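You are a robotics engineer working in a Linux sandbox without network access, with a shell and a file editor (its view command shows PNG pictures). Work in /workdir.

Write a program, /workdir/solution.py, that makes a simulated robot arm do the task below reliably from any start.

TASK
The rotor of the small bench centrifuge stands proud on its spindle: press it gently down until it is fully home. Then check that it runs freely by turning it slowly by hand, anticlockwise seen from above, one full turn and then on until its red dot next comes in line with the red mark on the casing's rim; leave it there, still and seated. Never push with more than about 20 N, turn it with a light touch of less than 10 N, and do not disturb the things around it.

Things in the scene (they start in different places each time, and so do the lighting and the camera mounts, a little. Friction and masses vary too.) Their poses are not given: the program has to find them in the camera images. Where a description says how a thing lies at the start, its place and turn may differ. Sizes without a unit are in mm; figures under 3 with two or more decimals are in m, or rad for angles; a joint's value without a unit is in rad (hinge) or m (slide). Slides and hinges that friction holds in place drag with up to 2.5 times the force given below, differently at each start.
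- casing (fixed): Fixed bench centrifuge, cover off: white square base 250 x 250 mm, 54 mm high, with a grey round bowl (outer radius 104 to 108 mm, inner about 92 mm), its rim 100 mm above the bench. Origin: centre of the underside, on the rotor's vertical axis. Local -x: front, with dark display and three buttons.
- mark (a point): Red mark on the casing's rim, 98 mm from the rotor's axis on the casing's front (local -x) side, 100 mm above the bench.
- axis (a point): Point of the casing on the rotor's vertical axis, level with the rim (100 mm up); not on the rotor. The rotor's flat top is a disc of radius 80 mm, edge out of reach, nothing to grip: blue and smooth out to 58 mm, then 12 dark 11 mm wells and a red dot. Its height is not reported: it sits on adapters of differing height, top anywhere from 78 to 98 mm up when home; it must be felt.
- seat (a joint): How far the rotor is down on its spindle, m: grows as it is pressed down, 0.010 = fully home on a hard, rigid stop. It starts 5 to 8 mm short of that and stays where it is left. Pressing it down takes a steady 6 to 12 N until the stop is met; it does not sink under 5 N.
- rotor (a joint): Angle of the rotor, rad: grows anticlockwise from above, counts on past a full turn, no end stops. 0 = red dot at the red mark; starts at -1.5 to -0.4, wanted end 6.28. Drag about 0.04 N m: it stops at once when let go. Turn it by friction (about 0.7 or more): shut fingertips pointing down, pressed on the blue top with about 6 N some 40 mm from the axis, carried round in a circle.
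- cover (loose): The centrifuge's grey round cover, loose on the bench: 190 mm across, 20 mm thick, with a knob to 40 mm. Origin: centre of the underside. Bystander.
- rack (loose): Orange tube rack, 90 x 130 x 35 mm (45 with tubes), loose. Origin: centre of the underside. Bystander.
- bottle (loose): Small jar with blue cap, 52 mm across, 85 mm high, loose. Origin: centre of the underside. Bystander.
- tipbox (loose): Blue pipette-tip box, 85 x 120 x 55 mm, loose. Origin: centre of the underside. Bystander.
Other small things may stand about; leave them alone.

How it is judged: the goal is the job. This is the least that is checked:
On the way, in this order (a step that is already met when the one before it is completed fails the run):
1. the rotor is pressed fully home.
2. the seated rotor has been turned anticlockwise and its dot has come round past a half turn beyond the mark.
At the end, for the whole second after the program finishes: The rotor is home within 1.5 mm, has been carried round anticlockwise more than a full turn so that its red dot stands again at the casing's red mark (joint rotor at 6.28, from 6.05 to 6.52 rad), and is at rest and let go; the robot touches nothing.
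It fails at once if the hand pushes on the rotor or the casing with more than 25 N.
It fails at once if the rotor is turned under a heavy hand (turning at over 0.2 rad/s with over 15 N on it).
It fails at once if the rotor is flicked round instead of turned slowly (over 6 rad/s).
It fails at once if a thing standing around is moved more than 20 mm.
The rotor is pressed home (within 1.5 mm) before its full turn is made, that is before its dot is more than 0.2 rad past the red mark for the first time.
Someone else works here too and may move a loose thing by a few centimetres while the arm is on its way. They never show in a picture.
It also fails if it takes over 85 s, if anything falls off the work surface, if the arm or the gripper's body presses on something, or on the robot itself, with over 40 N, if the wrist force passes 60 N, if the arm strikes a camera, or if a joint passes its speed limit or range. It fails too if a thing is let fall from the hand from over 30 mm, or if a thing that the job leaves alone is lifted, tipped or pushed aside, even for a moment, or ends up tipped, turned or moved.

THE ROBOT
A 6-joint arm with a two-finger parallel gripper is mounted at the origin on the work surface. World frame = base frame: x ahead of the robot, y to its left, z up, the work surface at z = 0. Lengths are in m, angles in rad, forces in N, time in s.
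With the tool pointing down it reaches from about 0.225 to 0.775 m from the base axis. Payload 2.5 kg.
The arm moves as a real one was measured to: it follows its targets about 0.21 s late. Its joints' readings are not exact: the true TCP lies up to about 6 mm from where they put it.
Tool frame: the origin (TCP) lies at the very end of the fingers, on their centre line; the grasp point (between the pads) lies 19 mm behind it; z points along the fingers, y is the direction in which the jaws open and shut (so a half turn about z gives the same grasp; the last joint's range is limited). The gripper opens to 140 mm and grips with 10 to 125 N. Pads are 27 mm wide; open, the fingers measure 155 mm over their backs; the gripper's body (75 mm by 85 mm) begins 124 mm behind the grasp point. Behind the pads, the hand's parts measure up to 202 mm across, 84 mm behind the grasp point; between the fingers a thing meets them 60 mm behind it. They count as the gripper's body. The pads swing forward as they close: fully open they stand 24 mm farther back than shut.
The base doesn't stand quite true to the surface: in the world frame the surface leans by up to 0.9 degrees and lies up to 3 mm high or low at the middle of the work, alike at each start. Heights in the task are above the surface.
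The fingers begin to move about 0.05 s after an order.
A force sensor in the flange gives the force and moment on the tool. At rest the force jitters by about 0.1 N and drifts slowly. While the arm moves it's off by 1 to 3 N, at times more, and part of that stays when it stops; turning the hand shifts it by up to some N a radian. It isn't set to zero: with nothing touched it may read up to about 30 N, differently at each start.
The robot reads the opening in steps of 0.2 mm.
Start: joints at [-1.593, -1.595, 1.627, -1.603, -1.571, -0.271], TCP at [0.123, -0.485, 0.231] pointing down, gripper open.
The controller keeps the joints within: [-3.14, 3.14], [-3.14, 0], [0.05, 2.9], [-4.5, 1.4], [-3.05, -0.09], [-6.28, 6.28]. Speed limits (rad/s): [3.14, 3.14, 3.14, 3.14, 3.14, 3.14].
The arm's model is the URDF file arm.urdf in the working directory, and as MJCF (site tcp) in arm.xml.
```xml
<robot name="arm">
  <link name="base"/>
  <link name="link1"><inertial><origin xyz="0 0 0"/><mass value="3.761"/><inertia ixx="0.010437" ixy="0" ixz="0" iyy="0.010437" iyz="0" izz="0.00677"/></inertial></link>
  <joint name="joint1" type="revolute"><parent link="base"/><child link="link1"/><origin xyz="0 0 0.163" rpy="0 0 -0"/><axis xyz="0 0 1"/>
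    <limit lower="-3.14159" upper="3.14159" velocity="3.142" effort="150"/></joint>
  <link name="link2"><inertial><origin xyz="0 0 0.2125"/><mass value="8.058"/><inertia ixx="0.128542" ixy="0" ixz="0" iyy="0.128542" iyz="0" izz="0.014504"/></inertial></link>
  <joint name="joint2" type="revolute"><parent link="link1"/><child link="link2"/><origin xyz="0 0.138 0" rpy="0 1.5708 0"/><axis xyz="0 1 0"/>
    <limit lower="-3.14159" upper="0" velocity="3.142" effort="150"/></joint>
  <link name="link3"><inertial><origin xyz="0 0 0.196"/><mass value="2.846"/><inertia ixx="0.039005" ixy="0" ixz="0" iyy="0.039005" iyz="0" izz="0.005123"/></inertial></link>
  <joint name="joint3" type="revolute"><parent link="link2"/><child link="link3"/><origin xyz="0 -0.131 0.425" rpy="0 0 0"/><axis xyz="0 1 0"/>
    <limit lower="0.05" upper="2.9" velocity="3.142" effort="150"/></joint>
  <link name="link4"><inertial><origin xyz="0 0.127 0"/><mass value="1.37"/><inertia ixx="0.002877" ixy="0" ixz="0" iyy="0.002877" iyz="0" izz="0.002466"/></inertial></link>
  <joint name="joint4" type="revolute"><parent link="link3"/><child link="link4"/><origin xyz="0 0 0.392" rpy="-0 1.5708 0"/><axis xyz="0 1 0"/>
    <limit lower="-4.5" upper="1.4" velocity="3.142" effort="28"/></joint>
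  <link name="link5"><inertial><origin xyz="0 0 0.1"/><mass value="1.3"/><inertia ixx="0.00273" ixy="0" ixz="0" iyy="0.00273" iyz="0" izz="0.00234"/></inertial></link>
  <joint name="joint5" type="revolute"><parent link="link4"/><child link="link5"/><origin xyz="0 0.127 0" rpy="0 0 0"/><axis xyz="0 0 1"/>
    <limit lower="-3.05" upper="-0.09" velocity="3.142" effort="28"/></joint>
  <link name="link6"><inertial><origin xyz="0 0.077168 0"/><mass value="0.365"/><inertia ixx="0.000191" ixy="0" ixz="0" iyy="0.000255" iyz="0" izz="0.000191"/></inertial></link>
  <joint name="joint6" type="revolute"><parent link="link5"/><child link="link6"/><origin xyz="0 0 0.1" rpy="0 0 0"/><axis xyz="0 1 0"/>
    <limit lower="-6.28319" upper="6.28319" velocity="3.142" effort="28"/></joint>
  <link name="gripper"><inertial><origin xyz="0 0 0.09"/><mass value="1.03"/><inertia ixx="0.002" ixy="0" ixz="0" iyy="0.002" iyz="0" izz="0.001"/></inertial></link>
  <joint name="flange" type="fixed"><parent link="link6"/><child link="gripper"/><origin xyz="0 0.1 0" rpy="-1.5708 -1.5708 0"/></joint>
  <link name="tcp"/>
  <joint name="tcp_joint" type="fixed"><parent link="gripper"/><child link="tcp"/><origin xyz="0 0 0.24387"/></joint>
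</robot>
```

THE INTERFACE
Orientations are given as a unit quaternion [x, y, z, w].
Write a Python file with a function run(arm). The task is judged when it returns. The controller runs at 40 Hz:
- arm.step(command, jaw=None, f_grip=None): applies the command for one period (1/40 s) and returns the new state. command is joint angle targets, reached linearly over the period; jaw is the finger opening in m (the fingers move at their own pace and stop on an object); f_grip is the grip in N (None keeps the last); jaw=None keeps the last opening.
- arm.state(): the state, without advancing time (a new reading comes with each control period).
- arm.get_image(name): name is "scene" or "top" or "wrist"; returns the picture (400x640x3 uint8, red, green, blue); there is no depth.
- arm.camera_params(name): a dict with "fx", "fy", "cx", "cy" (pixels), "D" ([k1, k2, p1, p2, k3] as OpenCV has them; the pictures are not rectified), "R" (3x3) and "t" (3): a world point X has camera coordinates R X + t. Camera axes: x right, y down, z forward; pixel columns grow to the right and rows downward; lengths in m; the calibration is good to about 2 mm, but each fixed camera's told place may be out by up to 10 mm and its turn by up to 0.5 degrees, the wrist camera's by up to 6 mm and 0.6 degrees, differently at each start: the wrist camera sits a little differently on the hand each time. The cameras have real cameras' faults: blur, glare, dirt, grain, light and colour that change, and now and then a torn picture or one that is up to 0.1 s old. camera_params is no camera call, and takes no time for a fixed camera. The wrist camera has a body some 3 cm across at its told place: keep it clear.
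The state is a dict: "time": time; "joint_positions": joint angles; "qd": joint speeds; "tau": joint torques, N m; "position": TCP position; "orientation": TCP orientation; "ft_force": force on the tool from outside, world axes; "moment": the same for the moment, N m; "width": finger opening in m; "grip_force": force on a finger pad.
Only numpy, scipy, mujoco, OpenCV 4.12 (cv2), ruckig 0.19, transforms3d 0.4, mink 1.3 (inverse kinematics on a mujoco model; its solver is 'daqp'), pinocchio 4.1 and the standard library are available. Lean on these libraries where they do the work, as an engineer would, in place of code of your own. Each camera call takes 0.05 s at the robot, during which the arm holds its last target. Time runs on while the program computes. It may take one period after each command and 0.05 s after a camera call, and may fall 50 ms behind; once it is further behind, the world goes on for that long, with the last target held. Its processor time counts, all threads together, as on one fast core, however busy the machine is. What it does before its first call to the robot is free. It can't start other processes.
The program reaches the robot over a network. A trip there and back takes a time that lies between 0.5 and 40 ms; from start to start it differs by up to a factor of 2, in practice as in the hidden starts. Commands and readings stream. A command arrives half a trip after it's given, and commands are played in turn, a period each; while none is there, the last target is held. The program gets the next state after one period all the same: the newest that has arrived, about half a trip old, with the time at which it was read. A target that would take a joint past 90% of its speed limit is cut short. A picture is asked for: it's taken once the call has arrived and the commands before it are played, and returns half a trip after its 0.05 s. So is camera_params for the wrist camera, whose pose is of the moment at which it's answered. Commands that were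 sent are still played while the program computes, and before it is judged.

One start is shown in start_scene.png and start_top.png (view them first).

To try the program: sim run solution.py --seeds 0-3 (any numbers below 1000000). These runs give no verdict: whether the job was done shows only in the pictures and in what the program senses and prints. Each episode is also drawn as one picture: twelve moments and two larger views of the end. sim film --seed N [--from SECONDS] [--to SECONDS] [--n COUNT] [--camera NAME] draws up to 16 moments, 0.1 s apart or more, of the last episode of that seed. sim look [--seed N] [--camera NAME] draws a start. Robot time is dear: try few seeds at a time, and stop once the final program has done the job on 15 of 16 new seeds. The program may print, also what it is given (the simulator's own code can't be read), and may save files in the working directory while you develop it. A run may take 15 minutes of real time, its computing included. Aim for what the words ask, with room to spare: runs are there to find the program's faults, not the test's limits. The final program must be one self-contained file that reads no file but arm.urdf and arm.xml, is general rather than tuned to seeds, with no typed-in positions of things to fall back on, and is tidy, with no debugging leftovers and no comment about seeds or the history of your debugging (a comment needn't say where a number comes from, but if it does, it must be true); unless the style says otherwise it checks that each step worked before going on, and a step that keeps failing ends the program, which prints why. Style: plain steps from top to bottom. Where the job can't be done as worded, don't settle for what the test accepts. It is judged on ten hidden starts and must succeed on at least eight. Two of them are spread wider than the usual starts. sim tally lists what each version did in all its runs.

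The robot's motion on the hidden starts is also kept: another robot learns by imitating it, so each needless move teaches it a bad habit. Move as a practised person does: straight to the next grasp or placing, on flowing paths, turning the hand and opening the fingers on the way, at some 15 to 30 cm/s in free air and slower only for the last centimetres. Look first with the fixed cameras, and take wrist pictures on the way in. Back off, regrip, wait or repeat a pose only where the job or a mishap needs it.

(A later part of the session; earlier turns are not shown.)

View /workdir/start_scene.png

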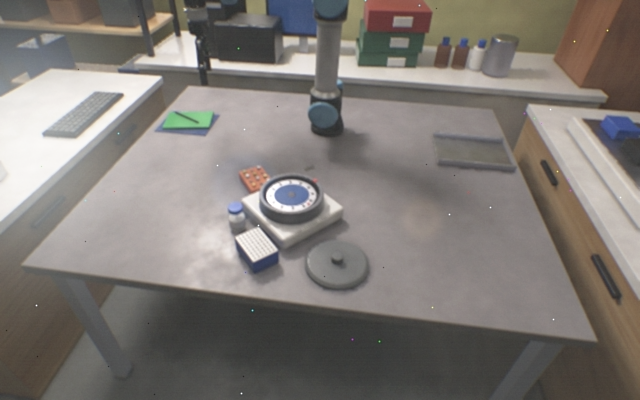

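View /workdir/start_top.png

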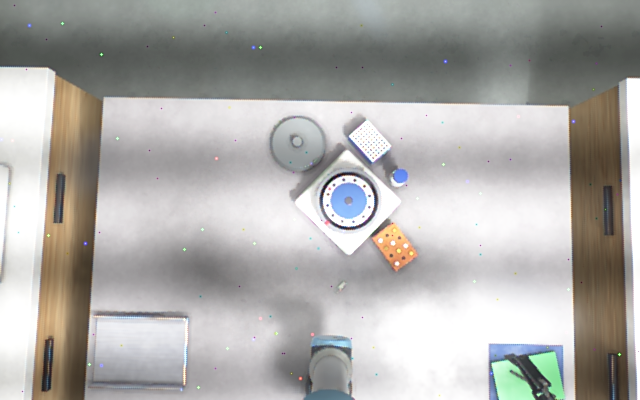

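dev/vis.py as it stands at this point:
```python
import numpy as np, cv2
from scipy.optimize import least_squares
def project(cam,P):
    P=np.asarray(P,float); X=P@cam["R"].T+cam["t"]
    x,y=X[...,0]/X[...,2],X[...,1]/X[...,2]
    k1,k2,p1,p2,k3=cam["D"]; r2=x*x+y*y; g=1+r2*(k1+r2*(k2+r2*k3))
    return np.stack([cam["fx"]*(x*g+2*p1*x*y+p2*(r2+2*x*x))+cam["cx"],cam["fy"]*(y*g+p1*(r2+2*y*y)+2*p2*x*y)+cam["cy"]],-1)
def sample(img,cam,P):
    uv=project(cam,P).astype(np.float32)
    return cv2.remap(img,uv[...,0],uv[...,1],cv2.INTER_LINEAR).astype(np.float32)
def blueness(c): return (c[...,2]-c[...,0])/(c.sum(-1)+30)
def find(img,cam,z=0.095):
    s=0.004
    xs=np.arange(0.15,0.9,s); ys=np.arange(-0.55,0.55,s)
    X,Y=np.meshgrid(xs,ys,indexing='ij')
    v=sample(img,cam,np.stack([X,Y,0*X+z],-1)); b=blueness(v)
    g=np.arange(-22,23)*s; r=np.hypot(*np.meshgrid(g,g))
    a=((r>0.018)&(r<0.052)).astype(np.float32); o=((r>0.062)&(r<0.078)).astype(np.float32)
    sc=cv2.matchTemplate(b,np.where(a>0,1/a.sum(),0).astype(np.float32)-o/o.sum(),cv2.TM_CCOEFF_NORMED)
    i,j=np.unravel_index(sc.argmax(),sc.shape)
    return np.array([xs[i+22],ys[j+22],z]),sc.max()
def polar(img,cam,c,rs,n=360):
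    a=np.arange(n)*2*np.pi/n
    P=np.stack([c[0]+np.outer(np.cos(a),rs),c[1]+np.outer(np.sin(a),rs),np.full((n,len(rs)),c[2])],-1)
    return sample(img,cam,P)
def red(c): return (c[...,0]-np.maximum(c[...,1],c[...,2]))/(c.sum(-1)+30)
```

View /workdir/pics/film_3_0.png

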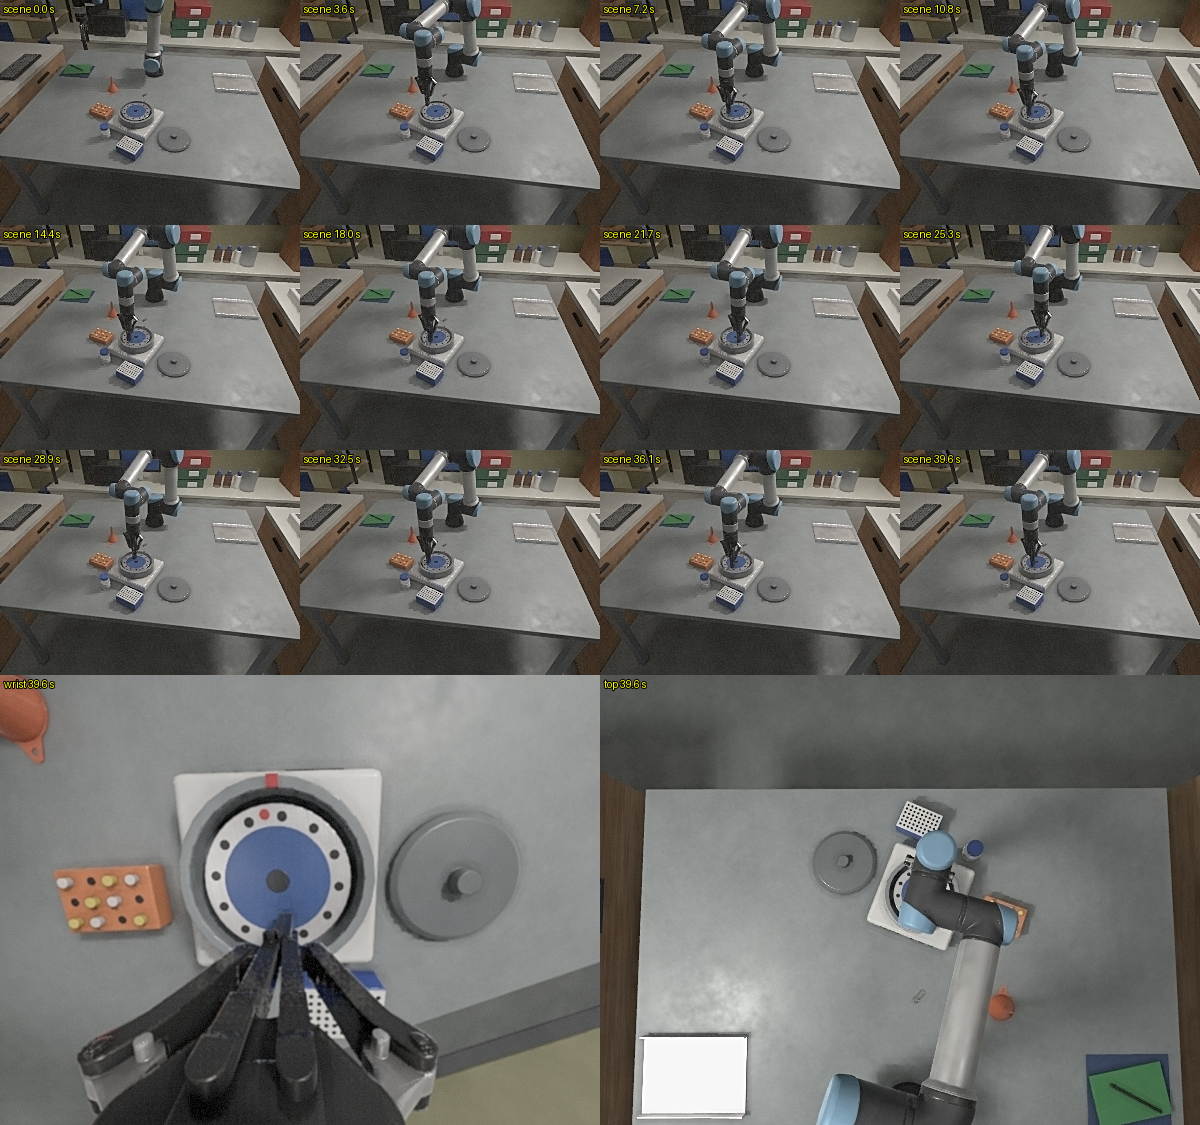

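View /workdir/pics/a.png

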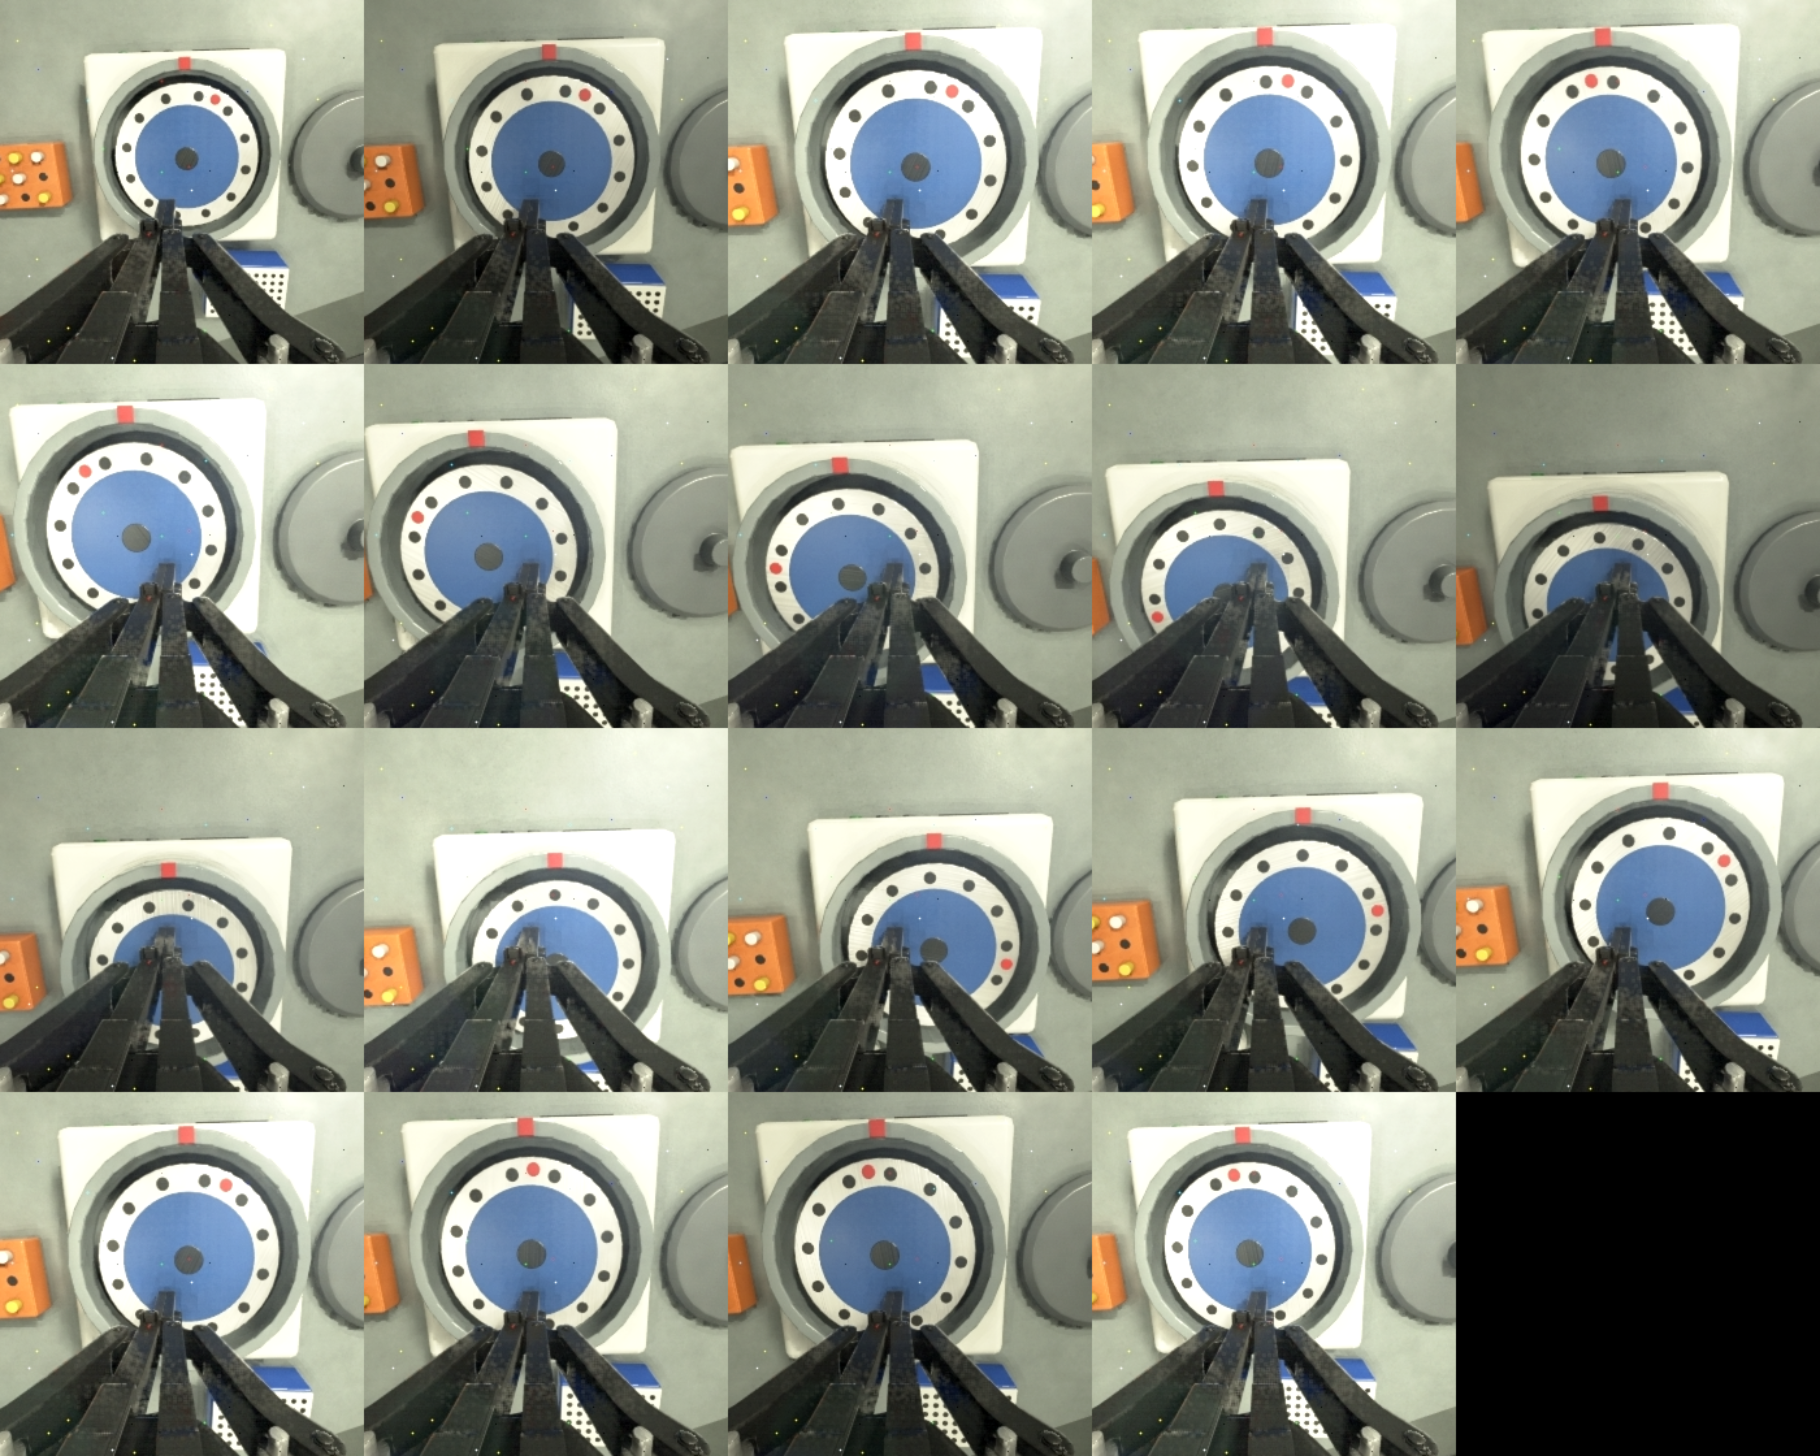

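```bash
cd /workdir; cat > dev/z.py <<'E'
import pickle,glob,cv2,numpy as np,sys
sys.path.insert(0,'dev'); from vis import *
from scipy.spatial.transform import Rotation as Rot
L,I=pickle.load(open(sorted(glob.glob('data/p1*'))[-1],'rb'))
W=[i for i in I if i[0]=='wrist']; o=[]
for k in (1,2,3,7,-2,-1):
    _,im,cp,s=W[k]; R=Rot.from_quat(s['orientation']).as_matrix()
    uv=project(cp,s['position']+np.array([[0.0135,-.0075,0],[0.0135,.0075,0],[0,0,0]])@R.T); print(uv)
    z=cv2.resize(im[190:260,280:350],None,fx=8,fy=8,interpolation=cv2.INTER_CUBIC)
    for u in uv: cv2.circle(z,(int((u[0]-280+.5)*8),int((u[1]-190+.5)*8)),3,(255,0,0),-1)
    o.append(z)
cv2.imwrite('pics/a.png',np.vstack([np.hstack(o[:3]),np.hstack(o[3:])])[...,::-1])
E
python dev/z.py; mkdir -p looks; for s in $(seq 10 49); do f=$(sim look --seed $s --camera top | awk '{print $2}'); mv $f looks/top_$s.png; done; ls looks | wc -l
```

View /workdir/pics/a.png

```text
[[300.89357096 208.21363089]
 [313.56315279 208.22000593]
 [307.40129477 219.08676605]]
[[300.89203028 208.20906874]
 [313.56142397 208.21532777]
 [307.39979025 219.08201569]]
[[300.89308847 208.21539335]
 [313.56287135 208.22166097]
 [307.40096784 219.08865779]]
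[[300.91292047 208.12499537]
 [313.58459475 208.13142955]
 [307.42138276 219.00116494]]
[[300.88627461 208.21901935]
 [313.556715   208.22531247]
 [307.39453187 219.09283525]]
[[300.89109293 208.22409667]
 [313.5612795  208.23032899]
 [307.39924016 219.09763078]]
40
```

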